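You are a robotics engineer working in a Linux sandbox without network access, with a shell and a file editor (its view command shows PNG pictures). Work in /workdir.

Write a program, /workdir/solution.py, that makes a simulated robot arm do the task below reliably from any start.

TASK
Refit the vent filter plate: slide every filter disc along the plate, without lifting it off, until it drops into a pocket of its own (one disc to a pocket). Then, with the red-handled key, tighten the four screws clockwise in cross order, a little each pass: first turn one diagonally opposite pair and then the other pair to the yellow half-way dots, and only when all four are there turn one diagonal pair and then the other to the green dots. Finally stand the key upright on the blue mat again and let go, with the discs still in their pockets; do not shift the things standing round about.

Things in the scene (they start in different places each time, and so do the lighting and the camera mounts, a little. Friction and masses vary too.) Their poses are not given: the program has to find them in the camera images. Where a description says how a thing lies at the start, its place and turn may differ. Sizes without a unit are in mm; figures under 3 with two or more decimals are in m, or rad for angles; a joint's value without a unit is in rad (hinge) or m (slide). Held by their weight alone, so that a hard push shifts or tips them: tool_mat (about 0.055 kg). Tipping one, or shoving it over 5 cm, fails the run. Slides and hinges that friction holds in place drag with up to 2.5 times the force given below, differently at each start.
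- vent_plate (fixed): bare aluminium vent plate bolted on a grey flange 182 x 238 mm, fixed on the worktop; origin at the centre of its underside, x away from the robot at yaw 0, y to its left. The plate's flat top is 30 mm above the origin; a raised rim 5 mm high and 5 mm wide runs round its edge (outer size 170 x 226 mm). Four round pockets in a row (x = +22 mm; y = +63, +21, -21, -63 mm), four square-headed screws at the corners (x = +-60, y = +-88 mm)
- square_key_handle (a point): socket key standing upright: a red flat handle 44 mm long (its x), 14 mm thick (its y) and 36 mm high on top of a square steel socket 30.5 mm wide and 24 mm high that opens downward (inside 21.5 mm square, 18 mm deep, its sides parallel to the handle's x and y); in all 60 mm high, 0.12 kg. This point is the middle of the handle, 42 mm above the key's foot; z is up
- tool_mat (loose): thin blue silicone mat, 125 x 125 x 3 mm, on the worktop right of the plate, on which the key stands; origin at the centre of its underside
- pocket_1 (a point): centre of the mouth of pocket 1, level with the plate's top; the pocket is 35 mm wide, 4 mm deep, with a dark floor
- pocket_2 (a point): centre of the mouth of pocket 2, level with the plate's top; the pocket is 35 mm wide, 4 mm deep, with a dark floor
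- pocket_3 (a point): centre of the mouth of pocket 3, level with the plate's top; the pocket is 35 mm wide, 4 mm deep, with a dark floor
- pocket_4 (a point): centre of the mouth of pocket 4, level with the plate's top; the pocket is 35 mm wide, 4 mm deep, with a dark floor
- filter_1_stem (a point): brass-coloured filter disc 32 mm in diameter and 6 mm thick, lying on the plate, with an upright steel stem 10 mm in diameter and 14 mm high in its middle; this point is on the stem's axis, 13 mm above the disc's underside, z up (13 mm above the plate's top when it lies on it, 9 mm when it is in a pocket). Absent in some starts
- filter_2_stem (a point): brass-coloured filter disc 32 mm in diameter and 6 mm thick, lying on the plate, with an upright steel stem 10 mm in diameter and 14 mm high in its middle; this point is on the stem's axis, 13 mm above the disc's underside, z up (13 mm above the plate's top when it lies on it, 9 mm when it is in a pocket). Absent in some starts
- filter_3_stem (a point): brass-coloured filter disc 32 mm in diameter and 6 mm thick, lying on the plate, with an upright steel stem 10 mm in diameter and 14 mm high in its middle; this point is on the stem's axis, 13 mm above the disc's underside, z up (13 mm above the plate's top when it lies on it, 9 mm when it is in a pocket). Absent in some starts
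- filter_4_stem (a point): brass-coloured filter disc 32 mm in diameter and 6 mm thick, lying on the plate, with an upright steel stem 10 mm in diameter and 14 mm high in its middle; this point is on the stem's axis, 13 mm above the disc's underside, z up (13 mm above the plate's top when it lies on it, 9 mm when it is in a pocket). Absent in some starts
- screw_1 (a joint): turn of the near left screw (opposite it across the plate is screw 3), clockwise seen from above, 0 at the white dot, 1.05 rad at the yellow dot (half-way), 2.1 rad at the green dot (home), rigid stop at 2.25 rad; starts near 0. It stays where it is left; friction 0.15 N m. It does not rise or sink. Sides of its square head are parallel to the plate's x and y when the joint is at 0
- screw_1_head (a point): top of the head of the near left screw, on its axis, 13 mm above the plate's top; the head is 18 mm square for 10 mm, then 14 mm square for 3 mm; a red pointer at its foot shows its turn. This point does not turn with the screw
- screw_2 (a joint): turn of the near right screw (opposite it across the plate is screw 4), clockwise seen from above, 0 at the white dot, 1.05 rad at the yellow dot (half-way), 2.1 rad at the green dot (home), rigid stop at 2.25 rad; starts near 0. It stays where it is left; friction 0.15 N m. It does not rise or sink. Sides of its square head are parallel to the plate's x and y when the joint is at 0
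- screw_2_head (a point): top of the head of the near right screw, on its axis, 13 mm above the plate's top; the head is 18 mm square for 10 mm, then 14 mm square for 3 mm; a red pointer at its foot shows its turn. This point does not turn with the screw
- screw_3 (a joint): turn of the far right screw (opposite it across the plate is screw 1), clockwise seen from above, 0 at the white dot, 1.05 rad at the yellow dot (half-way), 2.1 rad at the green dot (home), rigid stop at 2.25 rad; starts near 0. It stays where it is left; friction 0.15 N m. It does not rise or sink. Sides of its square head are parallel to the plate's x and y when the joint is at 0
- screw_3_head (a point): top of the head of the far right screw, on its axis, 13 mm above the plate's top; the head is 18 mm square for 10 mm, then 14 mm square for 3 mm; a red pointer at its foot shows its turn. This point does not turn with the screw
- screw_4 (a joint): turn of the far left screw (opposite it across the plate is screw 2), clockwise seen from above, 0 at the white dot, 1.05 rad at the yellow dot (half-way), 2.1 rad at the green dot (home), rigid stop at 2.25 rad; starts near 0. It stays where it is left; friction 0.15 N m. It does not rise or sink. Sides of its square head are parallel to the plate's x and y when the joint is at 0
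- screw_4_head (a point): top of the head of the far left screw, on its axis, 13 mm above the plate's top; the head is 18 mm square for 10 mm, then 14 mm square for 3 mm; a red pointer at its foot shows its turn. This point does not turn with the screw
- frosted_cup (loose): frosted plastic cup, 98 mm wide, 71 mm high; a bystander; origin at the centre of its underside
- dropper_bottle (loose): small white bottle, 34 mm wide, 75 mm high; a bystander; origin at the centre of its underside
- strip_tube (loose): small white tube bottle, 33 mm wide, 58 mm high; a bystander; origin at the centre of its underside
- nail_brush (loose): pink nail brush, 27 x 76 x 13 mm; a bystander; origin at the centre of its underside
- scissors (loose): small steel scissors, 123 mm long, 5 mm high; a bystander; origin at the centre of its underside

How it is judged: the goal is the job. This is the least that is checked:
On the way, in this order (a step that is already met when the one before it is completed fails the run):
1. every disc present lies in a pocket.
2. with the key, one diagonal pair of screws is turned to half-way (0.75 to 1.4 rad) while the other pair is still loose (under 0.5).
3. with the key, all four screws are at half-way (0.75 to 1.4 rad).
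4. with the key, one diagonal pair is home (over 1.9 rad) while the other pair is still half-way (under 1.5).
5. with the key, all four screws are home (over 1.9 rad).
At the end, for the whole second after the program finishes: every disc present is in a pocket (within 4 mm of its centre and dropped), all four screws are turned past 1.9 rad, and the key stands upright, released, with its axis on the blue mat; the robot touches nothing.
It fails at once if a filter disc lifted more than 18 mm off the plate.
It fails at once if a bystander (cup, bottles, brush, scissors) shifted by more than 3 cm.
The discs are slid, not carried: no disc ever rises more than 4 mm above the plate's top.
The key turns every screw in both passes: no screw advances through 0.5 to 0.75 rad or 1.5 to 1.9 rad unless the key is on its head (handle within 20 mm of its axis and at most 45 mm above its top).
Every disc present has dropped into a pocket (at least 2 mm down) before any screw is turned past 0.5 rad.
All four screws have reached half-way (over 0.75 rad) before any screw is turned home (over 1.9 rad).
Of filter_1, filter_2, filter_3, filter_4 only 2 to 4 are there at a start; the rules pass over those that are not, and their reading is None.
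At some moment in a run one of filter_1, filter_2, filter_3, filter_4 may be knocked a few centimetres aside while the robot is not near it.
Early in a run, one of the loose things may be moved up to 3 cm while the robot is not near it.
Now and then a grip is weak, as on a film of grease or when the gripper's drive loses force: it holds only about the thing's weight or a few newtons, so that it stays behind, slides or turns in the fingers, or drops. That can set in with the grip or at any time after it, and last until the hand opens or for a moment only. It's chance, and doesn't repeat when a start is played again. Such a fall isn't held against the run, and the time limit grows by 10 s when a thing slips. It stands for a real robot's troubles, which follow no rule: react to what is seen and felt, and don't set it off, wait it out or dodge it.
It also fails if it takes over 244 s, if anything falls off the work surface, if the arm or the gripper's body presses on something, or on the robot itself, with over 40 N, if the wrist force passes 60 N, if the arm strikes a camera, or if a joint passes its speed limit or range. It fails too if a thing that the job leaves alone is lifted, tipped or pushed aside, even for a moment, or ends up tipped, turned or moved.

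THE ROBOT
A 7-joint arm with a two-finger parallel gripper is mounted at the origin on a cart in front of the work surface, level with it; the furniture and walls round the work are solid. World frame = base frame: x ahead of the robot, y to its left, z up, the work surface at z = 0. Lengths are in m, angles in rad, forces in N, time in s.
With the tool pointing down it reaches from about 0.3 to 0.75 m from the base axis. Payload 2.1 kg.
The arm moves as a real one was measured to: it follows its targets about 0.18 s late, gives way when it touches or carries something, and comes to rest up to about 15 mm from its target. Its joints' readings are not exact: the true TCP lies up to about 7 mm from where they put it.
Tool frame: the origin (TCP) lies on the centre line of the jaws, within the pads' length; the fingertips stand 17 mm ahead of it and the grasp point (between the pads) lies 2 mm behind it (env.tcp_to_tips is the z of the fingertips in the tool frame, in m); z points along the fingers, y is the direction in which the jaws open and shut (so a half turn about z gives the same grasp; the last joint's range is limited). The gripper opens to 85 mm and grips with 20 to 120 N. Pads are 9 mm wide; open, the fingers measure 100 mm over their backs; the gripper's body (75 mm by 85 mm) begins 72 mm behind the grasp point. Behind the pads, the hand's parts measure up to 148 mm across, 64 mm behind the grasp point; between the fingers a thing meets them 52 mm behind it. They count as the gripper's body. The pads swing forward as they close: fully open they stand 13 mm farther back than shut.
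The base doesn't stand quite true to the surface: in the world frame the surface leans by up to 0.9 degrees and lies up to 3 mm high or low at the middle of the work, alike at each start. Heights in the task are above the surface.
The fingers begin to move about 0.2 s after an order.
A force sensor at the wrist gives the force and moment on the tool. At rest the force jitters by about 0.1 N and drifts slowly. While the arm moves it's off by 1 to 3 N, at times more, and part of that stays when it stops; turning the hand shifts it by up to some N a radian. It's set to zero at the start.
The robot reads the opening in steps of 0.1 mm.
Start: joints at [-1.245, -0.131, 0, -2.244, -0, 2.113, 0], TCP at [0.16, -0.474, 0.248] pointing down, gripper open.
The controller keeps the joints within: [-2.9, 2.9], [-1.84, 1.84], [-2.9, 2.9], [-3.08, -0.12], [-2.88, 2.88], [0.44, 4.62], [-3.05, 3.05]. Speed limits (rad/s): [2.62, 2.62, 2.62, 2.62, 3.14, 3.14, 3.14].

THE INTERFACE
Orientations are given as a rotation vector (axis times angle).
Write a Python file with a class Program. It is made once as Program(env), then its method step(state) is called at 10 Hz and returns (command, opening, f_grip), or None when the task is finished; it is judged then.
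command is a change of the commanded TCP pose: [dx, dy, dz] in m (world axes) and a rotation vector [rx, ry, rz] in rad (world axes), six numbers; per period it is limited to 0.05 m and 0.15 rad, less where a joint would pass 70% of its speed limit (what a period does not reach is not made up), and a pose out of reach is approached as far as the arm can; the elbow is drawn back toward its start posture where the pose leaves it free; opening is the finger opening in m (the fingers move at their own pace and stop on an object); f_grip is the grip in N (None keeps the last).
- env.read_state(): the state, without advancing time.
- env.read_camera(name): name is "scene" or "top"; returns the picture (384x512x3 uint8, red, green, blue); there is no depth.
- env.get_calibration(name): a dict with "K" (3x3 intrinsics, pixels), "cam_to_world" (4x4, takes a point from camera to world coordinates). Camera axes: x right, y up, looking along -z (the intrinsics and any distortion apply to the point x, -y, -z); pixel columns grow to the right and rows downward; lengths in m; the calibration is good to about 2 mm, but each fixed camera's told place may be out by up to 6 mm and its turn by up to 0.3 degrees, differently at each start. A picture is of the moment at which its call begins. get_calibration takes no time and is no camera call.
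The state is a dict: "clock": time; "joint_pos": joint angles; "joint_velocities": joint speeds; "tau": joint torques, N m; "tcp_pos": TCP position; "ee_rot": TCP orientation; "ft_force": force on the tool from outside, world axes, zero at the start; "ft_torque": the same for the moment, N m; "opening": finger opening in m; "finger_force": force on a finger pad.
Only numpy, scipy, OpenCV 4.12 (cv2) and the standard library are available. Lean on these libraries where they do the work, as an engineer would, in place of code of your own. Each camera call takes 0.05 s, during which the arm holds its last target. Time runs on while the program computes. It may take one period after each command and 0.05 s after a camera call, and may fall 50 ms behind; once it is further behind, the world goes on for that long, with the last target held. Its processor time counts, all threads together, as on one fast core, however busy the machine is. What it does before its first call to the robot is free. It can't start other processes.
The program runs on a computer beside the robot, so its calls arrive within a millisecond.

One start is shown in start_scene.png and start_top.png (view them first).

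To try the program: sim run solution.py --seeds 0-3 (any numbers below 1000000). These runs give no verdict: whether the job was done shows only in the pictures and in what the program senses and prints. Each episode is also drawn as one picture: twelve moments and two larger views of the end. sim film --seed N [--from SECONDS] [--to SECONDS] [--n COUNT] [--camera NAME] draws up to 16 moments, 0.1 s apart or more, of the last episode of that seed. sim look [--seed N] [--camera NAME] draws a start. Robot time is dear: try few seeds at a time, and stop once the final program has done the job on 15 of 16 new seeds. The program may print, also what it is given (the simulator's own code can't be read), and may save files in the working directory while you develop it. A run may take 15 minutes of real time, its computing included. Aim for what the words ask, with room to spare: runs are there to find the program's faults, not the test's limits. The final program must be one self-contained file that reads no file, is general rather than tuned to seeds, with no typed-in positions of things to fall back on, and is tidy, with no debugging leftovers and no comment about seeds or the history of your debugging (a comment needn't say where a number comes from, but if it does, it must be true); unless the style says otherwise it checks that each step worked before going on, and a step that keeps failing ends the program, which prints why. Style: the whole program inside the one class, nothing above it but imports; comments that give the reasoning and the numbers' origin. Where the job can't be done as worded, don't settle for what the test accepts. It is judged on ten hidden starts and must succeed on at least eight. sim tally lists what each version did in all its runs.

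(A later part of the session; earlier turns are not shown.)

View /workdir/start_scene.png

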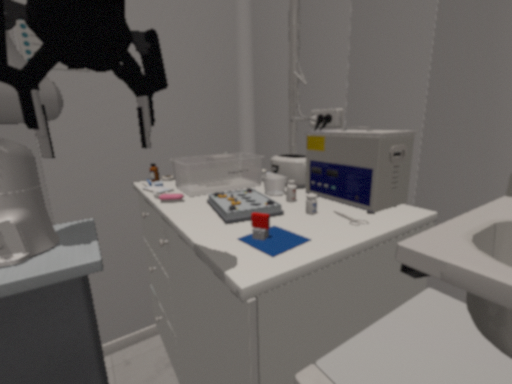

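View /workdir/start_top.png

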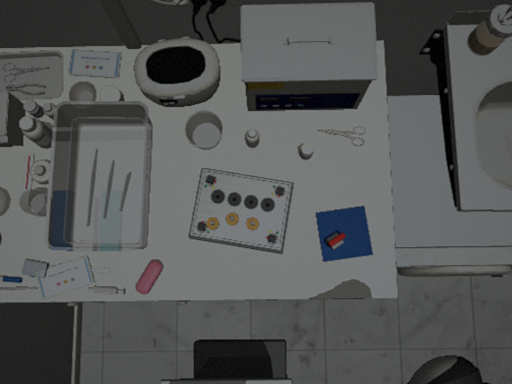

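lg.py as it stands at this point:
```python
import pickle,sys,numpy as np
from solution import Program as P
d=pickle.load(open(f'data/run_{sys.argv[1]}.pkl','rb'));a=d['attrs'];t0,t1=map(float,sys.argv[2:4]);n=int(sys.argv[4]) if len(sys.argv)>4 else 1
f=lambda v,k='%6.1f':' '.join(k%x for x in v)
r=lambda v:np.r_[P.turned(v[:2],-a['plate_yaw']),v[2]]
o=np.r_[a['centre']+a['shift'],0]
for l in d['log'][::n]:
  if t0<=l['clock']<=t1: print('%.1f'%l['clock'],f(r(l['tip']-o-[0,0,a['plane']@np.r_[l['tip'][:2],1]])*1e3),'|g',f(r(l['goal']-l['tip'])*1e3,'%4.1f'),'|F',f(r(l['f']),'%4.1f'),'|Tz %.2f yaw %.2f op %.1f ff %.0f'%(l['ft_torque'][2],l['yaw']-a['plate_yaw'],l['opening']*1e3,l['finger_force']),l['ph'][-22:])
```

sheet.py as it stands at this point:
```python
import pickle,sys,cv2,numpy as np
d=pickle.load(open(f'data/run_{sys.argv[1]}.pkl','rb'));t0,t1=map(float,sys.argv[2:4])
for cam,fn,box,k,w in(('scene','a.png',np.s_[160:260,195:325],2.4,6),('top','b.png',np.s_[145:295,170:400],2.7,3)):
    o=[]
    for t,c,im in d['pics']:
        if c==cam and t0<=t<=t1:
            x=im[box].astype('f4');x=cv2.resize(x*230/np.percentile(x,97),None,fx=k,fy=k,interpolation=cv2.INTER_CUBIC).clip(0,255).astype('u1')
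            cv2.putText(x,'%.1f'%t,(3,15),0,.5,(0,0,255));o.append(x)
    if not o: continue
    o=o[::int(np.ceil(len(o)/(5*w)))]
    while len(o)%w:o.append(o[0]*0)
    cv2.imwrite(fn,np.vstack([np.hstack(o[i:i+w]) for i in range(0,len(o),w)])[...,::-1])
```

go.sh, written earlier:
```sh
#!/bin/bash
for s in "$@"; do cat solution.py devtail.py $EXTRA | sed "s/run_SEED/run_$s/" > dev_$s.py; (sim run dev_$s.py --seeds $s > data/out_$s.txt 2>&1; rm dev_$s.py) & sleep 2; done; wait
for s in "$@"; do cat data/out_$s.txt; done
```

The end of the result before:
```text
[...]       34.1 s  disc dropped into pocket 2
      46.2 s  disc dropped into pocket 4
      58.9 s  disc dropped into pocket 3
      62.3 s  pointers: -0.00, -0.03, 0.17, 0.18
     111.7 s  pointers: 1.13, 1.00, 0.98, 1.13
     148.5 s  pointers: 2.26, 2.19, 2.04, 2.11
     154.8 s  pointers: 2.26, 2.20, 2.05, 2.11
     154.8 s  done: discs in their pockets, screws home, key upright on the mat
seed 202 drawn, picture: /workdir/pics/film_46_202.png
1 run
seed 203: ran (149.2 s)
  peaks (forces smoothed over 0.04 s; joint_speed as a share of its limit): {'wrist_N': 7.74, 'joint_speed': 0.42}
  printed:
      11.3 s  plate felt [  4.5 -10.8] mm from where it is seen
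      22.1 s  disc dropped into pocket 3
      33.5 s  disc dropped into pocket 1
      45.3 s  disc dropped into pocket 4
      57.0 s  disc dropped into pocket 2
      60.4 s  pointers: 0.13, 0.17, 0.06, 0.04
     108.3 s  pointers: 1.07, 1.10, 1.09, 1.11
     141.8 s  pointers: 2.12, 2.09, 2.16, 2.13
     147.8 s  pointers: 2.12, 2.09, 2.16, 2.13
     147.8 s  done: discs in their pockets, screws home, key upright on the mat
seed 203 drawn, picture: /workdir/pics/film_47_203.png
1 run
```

```bash
cd /workdir; f=$(sim film --seed 200 --from 13 --to 75 --n 12 --camera top| awk '{print $2}'); cp $f d.png
cat >> ex2.py <<'E'
_R=Program
class Program(_R):
    FAULTS={'run_200':[('none',1,1,1)],'run_3':[('seat_key/carry',1,6,4),('none',1,1,1)]}
    stood=False
    def step(s,st):
        if 'run_SEED'=='run_200' and st['clock']>60 or s.stood and s.log[-1]['ph'].startswith('advance/take_key'): s.dump(); return None
        return super().step(st)
    def take_key(s,m,yaw,upright):
        if not upright: s.nearest=lambda a,to,per:_P.nearest(a,to,2*np.pi); s.stood=True
        yield from super().take_key(m,yaw,upright)
        s.nearest=_P.nearest
    def slide_disc(s,k,path,o):
        s.say(f'{np.round(np.array(path)*1e3,1).tolist()}')
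        yield from super().slide_disc(k,path,o)
E
EXTRA=ex2.py ./go.sh 200 3; python3 lg.py 200 28 39 2; python3 lg.py 200 46 55 4
```

View /workdir/d.png

```text
seed 200: ran (61.38 s, 0.07 s of it while the program computed)
  peaks (forces smoothed over 0.04 s; joint_speed as a share of its limit): {'wrist_N': 7.96, 'joint_speed': 0.35}
  printed:
      10.8 s  plate felt [5.9 2.4] mm from where it is seen
      14.1 s  [[-17.3, -29.8], [22.0, -21.0]]
      21.5 s  disc dropped into pocket 3
      24.8 s  [[-42.0, 59.7], [22.0, 63.0]]
      33.1 s  disc dropped into pocket 1
      36.5 s  pointers: 0.19, 0.16, 0.06, 0.16
      57.4 s  screw 2 turned to 1.04 rad
seed 200 drawn, picture: /workdir/pics/film_48_200.png
1 run
seed 3: ran (98.71 s, 0.21 s of it while the program computed)
  peaks (forces smoothed over 0.04 s; joint_speed as a share of its limit): {'wrist_N': 8.48, 'joint_speed': 0.35}
  printed:
      11.0 s  plate felt [1.9 1.9] mm from where it is seen
      14.4 s  [[-30.7, -61.3], [22.0, -63.0]]
      22.2 s  disc dropped into pocket 4
      25.5 s  [[-33.2, 6.9], [22.0, 21.0]]
      33.5 s  disc dropped into pocket 2
      36.9 s  pointers: 0.13, 0.14, 0.02, 0.13
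      51.3 s  INJECT ('seat_key/carry', 1, 6, 4)
      51.6 s  setback: the key has turned in the fingers
      57.8 s  the key has fallen over
      77.8 s  the key has fallen over
      97.2 s  pointers: 0.13, 0.14, 0.02, 0.13
seed 3 drawn, picture: /workdir/pics/film_49_3.png
1 run
28.1  -42.1   60.6   25.9 |g  0.1 -0.9  1.7 |F -0.0 -0.0 -0.1 |Tz 0.00 yaw -1.52 op 25.9 ff 0 e_disc/slide_disc/tare
28.3  -41.8   60.5   25.9 |g -0.2 -0.8 -4.3 |F -0.2 -0.1  0.1 |Tz 0.00 yaw -1.52 op 25.9 ff 0 e_disc/slide_disc/move
28.5  -41.2   59.8   25.4 |g -0.8 -0.1 -13.1 |F  0.3  0.1  0.4 |Tz 0.01 yaw -1.52 op 25.9 ff 0 e_disc/slide_disc/move
28.7  -41.7   59.4   19.0 |g -0.3  0.3 -8.5 |F  0.7  0.2 -0.4 |Tz 0.00 yaw -1.52 op 25.9 ff 0 slide_disc/settle/wait
28.9  -42.5   59.6   11.8 |g  0.5  0.1 -1.3 |F  0.4  0.1 -0.6 |Tz -0.01 yaw -1.52 op 25.9 ff 0 disc/slide_disc/settle
29.1  -42.6   59.6   10.4 |g  0.6  0.2  0.2 |F  0.5  0.1  0.1 |Tz 0.01 yaw -1.52 op 25.9 ff 0 ide_disc/set_jaws/wait
29.3  -42.6   59.6   10.3 |g  0.5  0.1  0.2 |F  0.8  0.1 -0.3 |Tz 0.00 yaw -1.52 op 12.5 ff 0 sc/slide_disc/set_jaws
29.5  -42.3   59.5   10.5 |g  0.2  0.2 -0.9 |F  0.1  0.1  1.2 |Tz -0.01 yaw -1.52 op 6.6 ff 41 _disc/slide_disc/touch
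29.7  -42.1   59.4   10.5 |g  0.1  0.3 -3.0 |F  0.2  0.2  0.1 |Tz 0.00 yaw -1.52 op 6.6 ff 40 _disc/slide_disc/touch
29.9  -41.8   58.9   10.5 |g -0.2  0.8 -4.9 |F -0.1  0.3  1.3 |Tz -0.01 yaw -1.52 op 6.6 ff 41 _disc/slide_disc/touch
30.1  -41.5   58.8   10.4 |g  1.0  1.0 -4.9 |F -0.4  0.3  2.5 |Tz 0.00 yaw -1.52 op 6.6 ff 41 /slide_disc/slide_disc
30.3  -40.8   58.7   10.4 |g  4.4  1.3 -4.9 |F -0.9  0.0  2.6 |Tz 0.01 yaw -1.52 op 6.6 ff 41 /slide_disc/slide_disc
30.5  -38.2   58.9   10.5 |g  7.9  1.4 -5.0 |F -0.6 -0.1  2.2 |Tz -0.00 yaw -1.52 op 6.6 ff 41 /slide_disc/slide_disc
30.7  -33.3   59.9   10.5 |g 10.5  0.7 -5.1 |F -0.7 -0.3  2.5 |Tz 0.00 yaw -1.52 op 6.6 ff 41 /slide_disc/slide_disc
30.9  -26.4   60.6   10.5 |g 12.0  0.4 -5.2 |F -0.5  0.2  2.4 |Tz -0.01 yaw -1.52 op 6.6 ff 41 /slide_disc/slide_disc
31.1  -18.4   61.0   10.4 |g 12.7  0.5 -5.3 |F -1.0 -0.3  2.6 |Tz -0.00 yaw -1.52 op 6.6 ff 41 /slide_disc/slide_disc
31.3   -9.7   61.4   10.4 |g 12.5  0.5 -5.5 |F -0.7  0.7  2.3 |Tz -0.00 yaw -1.51 op 6.6 ff 41 /slide_disc/slide_disc
31.5   -1.2   61.6   10.4 |g 11.5  0.6 -5.6 |F -0.3 -0.3  2.5 |Tz 0.00 yaw -1.51 op 6.6 ff 41 /slide_disc/slide_disc
31.7    6.8   61.9   10.4 |g  9.6  0.7 -5.8 |F -0.2 -0.2  3.3 |Tz -0.01 yaw -1.51 op 6.6 ff 41 /slide_disc/slide_disc
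31.9   13.6   62.1   10.4 |g  6.9  0.7 -5.9 |F -0.6  0.1  2.4 |Tz 0.00 yaw -1.51 op 6.6 ff 41 /slide_disc/slide_disc
32.1   18.7   62.2   10.3 |g  3.3  0.6 -5.8 |F -0.0 -0.2  2.8 |Tz -0.00 yaw -1.51 op 6.6 ff 41 /slide_disc/slide_disc
32.3   21.4   62.9    9.1 |g  0.6 -0.1 -4.7 |F  0.4  0.2 -0.7 |Tz 0.00 yaw -1.52 op 6.6 ff 40 /slide_disc/slide_disc
32.5   21.5   63.8    6.6 |g  0.5 -1.0 -2.2 |F  0.2  0.7  1.1 |Tz -0.01 yaw -1.52 op 6.6 ff 41 e_disc/slide_disc/wait
32.7   22.3   63.7    6.6 |g -0.7  0.1 -0.1 |F -0.1  0.2 -0.4 |Tz 0.01 yaw -1.52 op 6.6 ff 40 c/let_go/set_jaws/wait
32.9   22.5   63.7    6.6 |g -0.9  0.1 -0.1 |F  0.1  0.1 -0.3 |Tz -0.01 yaw -1.52 op 20.0 ff 0 e_disc/let_go/set_jaws
33.1   22.9   63.8    6.7 |g  0.0  0.0  2.2 |F -0.1  0.0 -0.2 |Tz 0.01 yaw -1.52 op 25.9 ff 0 e/clear_view/rise/move
33.3   23.2   64.0    7.3 |g -0.3 -0.1 16.4 |F -0.2 -0.2 -0.5 |Tz 0.01 yaw -1.52 op 25.9 ff 0 e/clear_view/rise/move
33.5   23.0   63.7   15.1 |g -0.1  0.1 30.9 |F  0.4  0.3 -0.9 |Tz 0.00 yaw -1.52 op 25.9 ff 0 e/clear_view/rise/move
33.7   23.9   63.2   35.2 |g -1.0  0.7 33.1 |F  0.3  1.0 -1.1 |Tz -0.00 yaw -1.52 op 25.9 ff 0 e/clear_view/rise/move
33.9   25.9   62.6   60.5 |g -3.0  1.2 22.6 |F -0.6  0.3  0.4 |Tz 0.01 yaw -1.52 op 25.9 ff 0 e/clear_view/rise/move
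34.1   25.6   62.3   80.3 |g -4.1 -0.3  5.4 |F  0.7  1.1 -0.2 |Tz -0.00 yaw -1.52 op 25.9 ff 0 dvance/clear_view/move
34.3   25.1   61.9   88.2 |g -14.3 -13.7  0.6 |F  0.7  0.6 -0.3 |Tz -0.01 yaw -1.52 op 25.9 ff 0 dvance/clear_view/move
34.5   19.2   54.1   87.7 |g -28.1 -31.0  6.8 |F  0.2  0.9 -0.2 |Tz 0.00 yaw -1.52 op 25.9 ff 0 dvance/clear_view/move
34.7    5.3   32.3   90.6 |g -40.3 -43.1 11.8 |F  1.5  0.3 -0.3 |Tz -0.01 yaw -1.52 op 25.9 ff 0 dvance/clear_view/move
34.9  -16.1   -1.5   98.3 |g -49.8 -49.0 13.4 |F  0.3  0.7 -0.8 |Tz -0.01 yaw -1.53 op 25.9 ff 0 dvance/clear_view/move
35.1  -46.8  -40.1  108.1 |g -52.6 -53.5 13.8 |F -0.4  1.0 -0.7 |Tz 0.01 yaw -1.53 op 25.9 ff 0 dvance/clear_view/move
35.3  -80.7  -82.0  119.7 |g -52.6 -55.3 12.6 |F -1.0 -0.9 -0.1 |Tz -0.00 yaw -1.54 op 25.9 ff 0 dvance/clear_view/move
35.5 -116.3 -126.1  130.7 |g -49.4 -53.0 11.6 |F -0.7  0.4 -0.9 |Tz 0.00 yaw -1.54 op 25.9 ff 0 dvance/clear_view/move
35.7 -151.0 -168.0  141.2 |g -43.5 -48.2 10.2 |F  0.3  0.2  0.5 |Tz -0.01 yaw -1.54 op 25.9 ff 0 dvance/clear_view/move
35.9 -183.1 -204.4  149.5 |g -34.6 -41.6  9.2 |F  0.4  0.5  0.2 |Tz 0.01 yaw -1.54 op 25.9 ff 0 dvance/clear_view/move
36.1 -208.1 -234.3  157.2 |g -24.9 -31.5  6.4 |F  0.0  0.1 -0.8 |Tz -0.00 yaw -1.54 op 25.9 ff 0 dvance/clear_view/move
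36.3 -225.8 -256.5  165.1 |g -12.8 -16.5  0.4 |F  0.3 -0.5 -0.8 |Tz 0.01 yaw -1.53 op 25.9 ff 0 dvance/clear_view/move
36.5 -235.6 -269.2  167.7 |g -1.9 -1.9 -2.6 |F -0.6 -0.3 -0.3 |Tz 0.00 yaw -1.53 op 25.9 ff 0 advance/feel_lean/move
36.9 -236.7 -271.7  166.4 |g  7.2 15.0 -5.9 |F -0.3 -0.5 -0.8 |Tz 0.00 yaw -1.52 op 25.9 ff 0 advance/feel_lean/move
37.1 -230.8 -263.1  163.6 |g 15.9 32.6 -11.7 |F -0.3 -1.3 -0.2 |Tz 0.01 yaw -1.51 op 0.3 ff 0 advance/feel_lean/move
37.3 -217.6 -242.1  155.3 |g 22.2 46.4 -15.1 |F -0.4 -0.1  0.3 |Tz -0.00 yaw -1.51 op 0.0 ff 0 advance/feel_lean/move
37.5 -199.6 -210.8  144.3 |g 26.9 55.7 -17.6 |F  0.2 -0.1  0.1 |Tz 0.00 yaw -1.51 op 0.0 ff 0 advance/feel_lean/move
37.7 -177.4 -171.2  131.4 |g 29.1 59.7 -19.4 |F  1.2 -1.3  0.1 |Tz 0.01 yaw -1.51 op 0.0 ff 0 advance/feel_lean/move
37.9 -154.5 -126.6  119.0 |g 30.5 58.7 -21.7 |F -0.2  1.3 -0.6 |Tz 0.01 yaw -1.51 op 0.0 ff 0 advance/feel_lean/move
38.1 -131.6  -83.2  105.3 |g 30.3 55.9 -21.7 |F  1.5  0.2 -0.3 |Tz 0.00 yaw -1.51 op 0.0 ff 0 advance/feel_lean/move
38.3 -110.7  -41.4   88.6 |g 28.9 48.9 -16.8 |F  1.2 -0.0  0.2 |Tz 0.01 yaw -1.51 op 0.0 ff 0 advance/feel_lean/move
38.5  -91.4   -5.0   76.4 |g 24.2 38.6 -13.5 |F  0.2  0.4  0.3 |Tz 0.00 yaw -1.51 op 0.0 ff 0 advance/feel_lean/move
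38.7  -73.9   25.2   67.3 |g 14.8 22.9 -9.5 |F  0.3  1.4 -0.7 |Tz -0.01 yaw -1.51 op 0.0 ff 0 advance/feel_lean/move
38.9  -63.2   45.6   60.0 |g  5.2  4.4 -5.0 |F  0.5  0.8 -0.8 |Tz 0.00 yaw -1.52 op 0.0 ff 0 /feel_height/land/move
46.3   17.7 -226.1   53.9 |g 16.0 -25.4 -3.6 |F -0.5 -0.1  1.2 |Tz -0.00 yaw -1.59 op 45.0 ff 0 take_key/take_key/move
46.7   31.7 -254.3   51.3 |g  2.9  0.9 -1.2 |F  0.3 -0.4 -0.0 |Tz -0.00 yaw -1.60 op 45.0 ff 0 ke_key/take_key/settle
47.1   34.9 -253.1   50.9 |g -0.3 -0.4 -4.4 |F -0.2  0.2  0.0 |Tz 0.00 yaw -1.60 op 45.0 ff 0 ance/take_key/take_key
47.5   34.9 -253.3   42.6 |g -0.3 -0.1 -16.6 |F  0.3 -0.4  0.1 |Tz 0.00 yaw -1.60 op 45.0 ff 0 ance/take_key/take_key
47.9   35.1 -253.0   18.3 |g -0.5 -0.5 -12.7 |F -0.5 -0.2 -0.8 |Tz -0.00 yaw -1.60 op 45.0 ff 0 ance/take_key/take_key
48.3   35.3 -253.0    1.9 |g -0.6 -0.5  0.1 |F -0.3 -0.1 -0.7 |Tz -0.01 yaw -1.60 op 45.0 ff 0 y/take_key/settle/wait
48.7   35.7 -253.3    1.5 |g -1.1 -0.1  0.5 |F -0.1 -0.1 -0.2 |Tz 0.02 yaw -1.60 op 45.0 ff 0 take_key/set_jaws/wait
49.1   35.3 -253.1    2.4 |g -0.7 -0.3 -1.9 |F  0.1  0.2  0.4 |Tz 0.01 yaw -1.60 op 10.7 ff 99 ake_key/take_key/touch
49.5   35.3 -253.1    2.4 |g -0.6 -0.4  8.3 |F -0.6  0.5  2.7 |Tz 0.01 yaw -1.60 op 10.7 ff 99 at_key/carry/rise/move
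49.9   34.1 -252.2   17.8 |g  0.6 -1.3 29.3 |F -0.1  0.4 -2.3 |Tz 0.00 yaw -1.60 op 10.7 ff 99 at_key/carry/rise/move
50.3   34.5 -252.0   54.6 |g  0.1 -1.4  0.8 |F -0.1 -0.0 -1.2 |Tz -0.01 yaw -1.60 op 10.7 ff 99 ew/seat_key/carry/wait
50.8   33.1 -248.8   54.6 |g -13.2 21.2  0.6 |F -1.0 -0.4 -1.1 |Tz 0.02 yaw -1.56 op 10.7 ff 99 n_screw/seat_key/carry
51.2   17.0 -213.1   50.9 |g -29.7 42.3  4.0 |F -0.4 -0.0 -0.7 |Tz -0.00 yaw -1.25 op 10.7 ff 99 n_screw/seat_key/carry
51.6  -15.2 -150.7   52.2 |g -30.0 36.9  2.7 |F  0.6  0.8 -1.7 |Tz -0.01 yaw -0.74 op 10.7 ff 99 n_screw/seat_key/carry
52.0  -49.0 -103.1   52.8 |g -11.0 15.1  2.4 |F -0.2  0.4 -2.3 |Tz -0.00 yaw -0.31 op 10.7 ff 99 n_screw/seat_key/carry
52.4  -60.9  -89.8   52.0 |g  0.9  1.8 -4.6 |F  0.0  0.2 -1.4 |Tz -0.00 yaw -0.17 op 10.7 ff 99 rn_screw/seat_key/move
52.8  -60.9  -88.5   46.7 |g  0.9  0.5  0.7 |F -0.3  0.0 -1.6 |Tz -0.01 yaw -0.16 op 10.7 ff 99 _screw/seat_key/settle
53.2  -60.5  -88.0   46.7 |g  0.5 -0.0 -3.3 |F  0.0  0.1 -0.0 |Tz -0.01 yaw -0.16 op 10.7 ff 99 n_screw/seat_key/touch
53.6  -59.9  -88.5   41.6 |g -0.1  0.5 -6.2 |F  0.5 -0.2 -0.2 |Tz -0.00 yaw -0.16 op 10.7 ff 99 n_screw/seat_key/touch
54.0  -58.5  -88.7   39.1 |g -0.7  1.7 -5.8 |F  0.1 -0.1  1.6 |Tz -0.01 yaw -0.16 op 10.7 ff 99 _screw/seat_key/spiral
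54.4  -58.4  -87.1   39.1 |g -2.9 -0.3 -5.8 |F  0.4 -0.2  1.6 |Tz -0.01 yaw -0.16 op 10.7 ff 99 _screw/seat_key/spiral
54.8  -60.5  -89.4   38.9 |g  0.1 -0.4 -5.5 |F  0.2 -0.2 -0.2 |Tz 0.00 yaw -0.17 op 10.7 ff 99 _screw/seat_key/spiral
```

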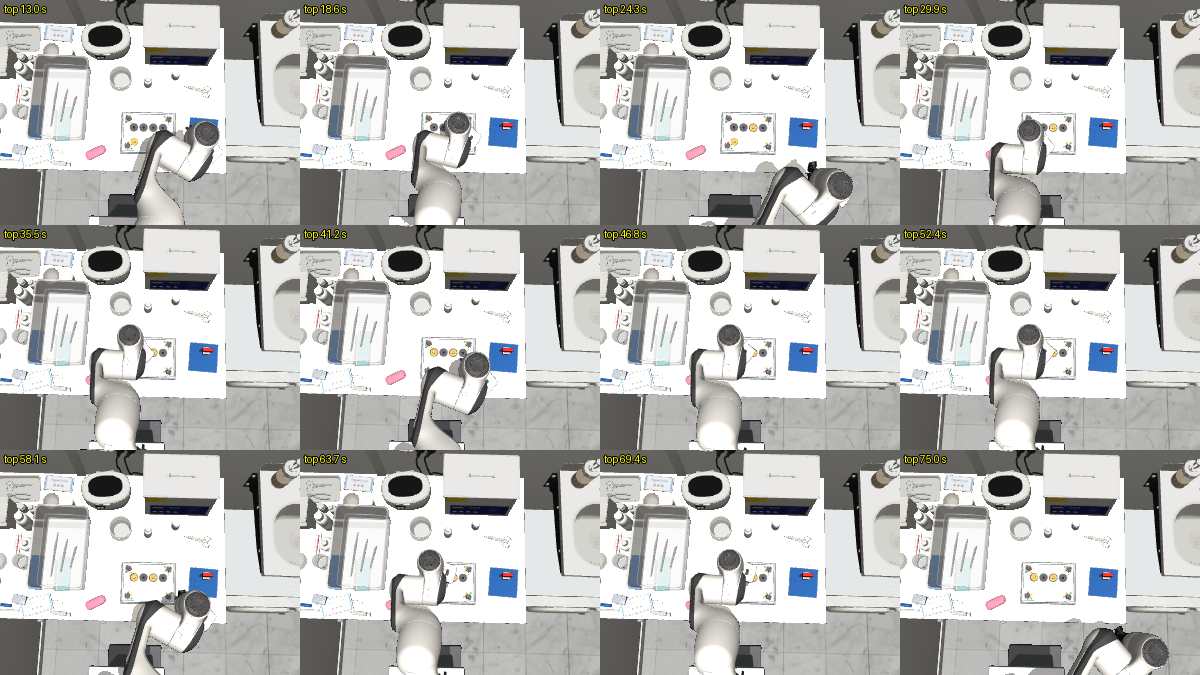

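```bash
cd /workdir; python3 sheet.py 3 50 100; python3 lg.py 3 61 76 5;python3 lg.py 3 83 95 8; f=$(sim film --seed 3 --from 62 --to 76 --n 12 | awk '{print $2}'); cp $f d.png
```

View /workdir/b.png

View /workdir/d.png

```text
61.0  -56.8 -154.0   41.5 |g -0.0  0.2 -15.4 |F  0.6  0.0 -0.1 |Tz -0.01 yaw -1.21 op 62.0 ff 0 y_up/take_key/take_key
61.5  -57.1 -153.9   13.2 |g  0.3  0.1 -15.8 |F -0.0 -1.0  1.2 |Tz -0.01 yaw -1.21 op 62.0 ff 0 y_up/take_key/take_key
62.0  -57.4 -153.7  -13.1 |g  0.6 -0.1 -7.2 |F -0.1 -0.3  0.4 |Tz 0.00 yaw -1.21 op 62.0 ff 0 y_up/take_key/take_key
62.5  -57.4 -153.6  -21.3 |g  0.5 -0.2  0.3 |F  0.0  0.1  0.4 |Tz -0.00 yaw -1.21 op 62.0 ff 0 take_key/set_jaws/wait
63.0  -55.4 -154.7  -20.0 |g -1.5  0.9  1.2 |F -0.0  0.4  1.4 |Tz -0.00 yaw -1.21 op 38.0 ff 101 stand_key_up/rise/move
63.5  -57.5 -154.1   -6.5 |g  0.6  0.3 38.0 |F -0.0 -0.1 -1.7 |Tz 0.00 yaw -1.21 op 38.0 ff 101 stand_key_up/rise/move
64.0  -59.1 -155.3   51.8 |g  2.3  1.5  8.2 |F  0.2 -0.3 -0.4 |Tz 0.00 yaw -1.20 op 38.0 ff 101 ance/stand_key_up/wait
64.5  -59.0 -157.3   58.9 |g  4.6 -12.3  1.2 |F  0.3  0.0 -1.1 |Tz -0.01 yaw -1.23 op 38.0 ff 101 ance/stand_key_up/move
65.0  -55.3 -188.5   59.1 |g  8.0 -25.6  1.0 |F  0.4  0.4 -0.9 |Tz -0.01 yaw -1.65 op 38.0 ff 101 ance/stand_key_up/move
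65.5  -48.9 -233.4   58.7 |g  7.5 -17.6  1.4 |F -0.2 -1.3 -1.9 |Tz -0.01 yaw -2.24 op 38.0 ff 101 ance/stand_key_up/move
66.0  -42.8 -254.0   57.7 |g  2.1 -1.4  2.4 |F -0.1 -0.2 -1.0 |Tz 0.01 yaw -2.53 op 38.0 ff 101 ance/stand_key_up/move
66.5  -38.7 -256.7   58.0 |g -2.1  1.3  1.9 |F  0.6 -0.1 -0.9 |Tz -0.01 yaw -2.57 op 38.0 ff 101 ance/stand_key_up/move
67.0  -40.9 -256.1   59.3 |g  0.2  0.7  0.7 |F  0.6 -0.3 -0.5 |Tz -0.01 yaw -2.57 op 38.0 ff 101 ance/stand_key_up/move
67.5  -46.4 -252.8   58.7 |g  5.7 -2.6  1.4 |F  0.5 -0.0 -1.1 |Tz -0.01 yaw -2.56 op 38.0 ff 101 ance/stand_key_up/move
68.0  -45.9 -250.7   57.3 |g  5.1 -4.7  2.8 |F -0.1 -0.2 -0.1 |Tz -0.01 yaw -2.55 op 38.0 ff 101 ance/stand_key_up/move
68.5  -43.3 -251.4   57.6 |g  2.6 -3.9  2.4 |F -0.2  0.1 -1.3 |Tz -0.01 yaw -2.55 op 38.0 ff 101 ance/stand_key_up/move
69.0  -39.8 -255.3   58.5 |g -0.9 -0.0 -11.0 |F  0.1 -0.4 -0.5 |Tz -0.03 yaw -2.56 op 38.0 ff 101 stand_key_up/land/move
69.5  -38.2 -255.8   38.5 |g -2.5  0.4 -3.5 |F  0.1 -0.3 -1.3 |Tz -0.01 yaw -2.57 op 38.0 ff 101 stand_key_up/land/wait
70.0  -38.8 -256.2   38.1 |g -1.9  0.8 -7.1 |F -0.0  0.1  0.0 |Tz 0.01 yaw -2.57 op 38.0 ff 101 tand_key_up/land/touch
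70.5  -40.2 -255.4   27.2 |g -0.6 -0.0 -6.2 |F -0.1 -0.4 -0.0 |Tz 0.00 yaw -2.56 op 38.0 ff 101 tand_key_up/land/touch
71.0  -41.0 -255.2   17.2 |g  0.3 -0.1 -6.2 |F  0.3 -0.3 -0.2 |Tz -0.02 yaw -2.56 op 38.0 ff 101 tand_key_up/land/touch
71.5  -39.5 -255.6   16.2 |g -0.1  0.0 -0.2 |F -0.7 -0.0  1.9 |Tz 0.11 yaw -2.56 op 38.0 ff 101 p/let_go/set_jaws/wait
72.0  -37.7 -258.0   20.2 |g  0.0  0.0  2.2 |F -0.2 -0.2  1.2 |Tz -0.01 yaw -2.56 op 73.0 ff 0 stand_key_up/rise/move
72.5  -34.1 -262.4   44.7 |g -3.6  4.4 23.5 |F  0.5 -0.2  0.4 |Tz -0.01 yaw -2.57 op 73.0 ff 0 stand_key_up/rise/move
73.0  -35.7 -262.1   89.7 |g -2.0  4.2 -4.7 |F  0.6 -0.7  1.4 |Tz -0.02 yaw -2.56 op 73.0 ff 0 ance/stand_key_up/move
73.5  -37.6 -261.2   88.6 |g -0.1  3.2 -3.6 |F -0.3 -0.3  0.5 |Tz -0.01 yaw -2.57 op 73.0 ff 0 ance/stand_key_up/move
74.0  -34.4 -258.0   87.9 |g -3.3  0.1 -3.0 |F -0.4 -0.8  0.7 |Tz 0.00 yaw -2.56 op 73.0 ff 0 ance/stand_key_up/move
74.5  -36.5 -255.9   86.8 |g -1.2 -2.0 -1.8 |F -0.1 -0.5  0.9 |Tz -0.00 yaw -2.56 op 73.0 ff 0 ance/stand_key_up/move
75.0  -39.9 -253.7   86.3 |g  2.2 -4.3 -1.2 |F  0.3 -0.2  0.5 |Tz 0.01 yaw -2.56 op 73.0 ff 0 ance/stand_key_up/move
75.5  -39.4 -252.8   87.8 |g  1.7 -5.2 -2.7 |F  0.2 -0.3  0.8 |Tz 0.00 yaw -2.56 op 73.0 ff 0 ance/stand_key_up/move
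83.7    7.2 -233.6  -14.8 |g  0.5 -0.2 34.3 |F -0.0 -0.5 -2.3 |Tz 0.01 yaw -2.53 op 38.4 ff 102 stand_key_up/rise/move
84.5    7.2 -234.4   59.7 |g -1.6 -0.4  0.3 |F  0.4 -0.0 -0.9 |Tz 0.00 yaw -2.53 op 38.4 ff 102 ance/stand_key_up/move
85.3  -32.3 -256.3   56.5 |g -8.2  0.3  3.4 |F -0.2 -0.3 -0.7 |Tz 0.01 yaw -2.56 op 38.4 ff 102 ance/stand_key_up/move
86.1  -40.1 -256.6   58.0 |g -0.3  0.5  2.0 |F  0.1 -0.0 -1.3 |Tz 0.00 yaw -2.57 op 38.4 ff 102 ance/stand_key_up/move
86.9  -45.6 -254.5   58.5 |g  5.1 -1.5  1.6 |F  0.2 -0.0 -1.3 |Tz -0.00 yaw -2.56 op 38.4 ff 102 ance/stand_key_up/move
87.7  -45.6 -251.3   56.9 |g  5.1 -4.7  3.2 |F  0.2 -0.3 -0.2 |Tz -0.01 yaw -2.55 op 38.4 ff 102 ance/stand_key_up/move
88.5  -40.0 -256.1   58.1 |g -0.5  0.0 -10.6 |F -0.0 -0.4 -0.9 |Tz -0.02 yaw -2.56 op 38.4 ff 102 stand_key_up/land/move
89.3  -37.3 -256.9   36.1 |g -3.1  0.8 -1.2 |F  0.1 -0.0 -1.6 |Tz -0.02 yaw -2.57 op 38.4 ff 102 stand_key_up/land/tare
90.1  -40.3 -255.7   25.7 |g -0.2 -0.4 -6.7 |F -0.2  0.3  0.1 |Tz -0.01 yaw -2.57 op 38.4 ff 102 tand_key_up/land/touch
90.9  -39.3 -256.4   15.8 |g -0.3  0.1 -0.1 |F -0.3  0.2  2.0 |Tz 0.05 yaw -2.56 op 38.4 ff 102 p/let_go/set_jaws/wait
91.7  -35.3 -260.1   28.3 |g -2.5  1.9 18.9 |F  0.4 -0.2  1.3 |Tz -0.02 yaw -2.57 op 73.5 ff 0 stand_key_up/rise/move
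92.5  -36.7 -261.2   91.7 |g -1.2  3.0 -6.7 |F -0.2  0.2  1.5 |Tz -0.01 yaw -2.56 op 73.5 ff 0 ance/stand_key_up/move
93.3  -34.4 -258.7   88.6 |g -3.5  0.5 -3.6 |F -0.4 -0.3  1.0 |Tz -0.00 yaw -2.56 op 73.5 ff 0 ance/stand_key_up/move
94.1  -37.6 -255.4   87.0 |g -0.2 -2.8 -2.0 |F -0.7  0.7  1.8 |Tz -0.00 yaw -2.56 op 73.5 ff 0 ance/stand_key_up/move
94.9  -39.6 -253.0   87.9 |g  1.7 -5.2 -2.9 |F -0.1  0.0  1.4 |Tz 0.01 yaw -2.56 op 73.5 ff 0 ance/stand_key_up/move
```

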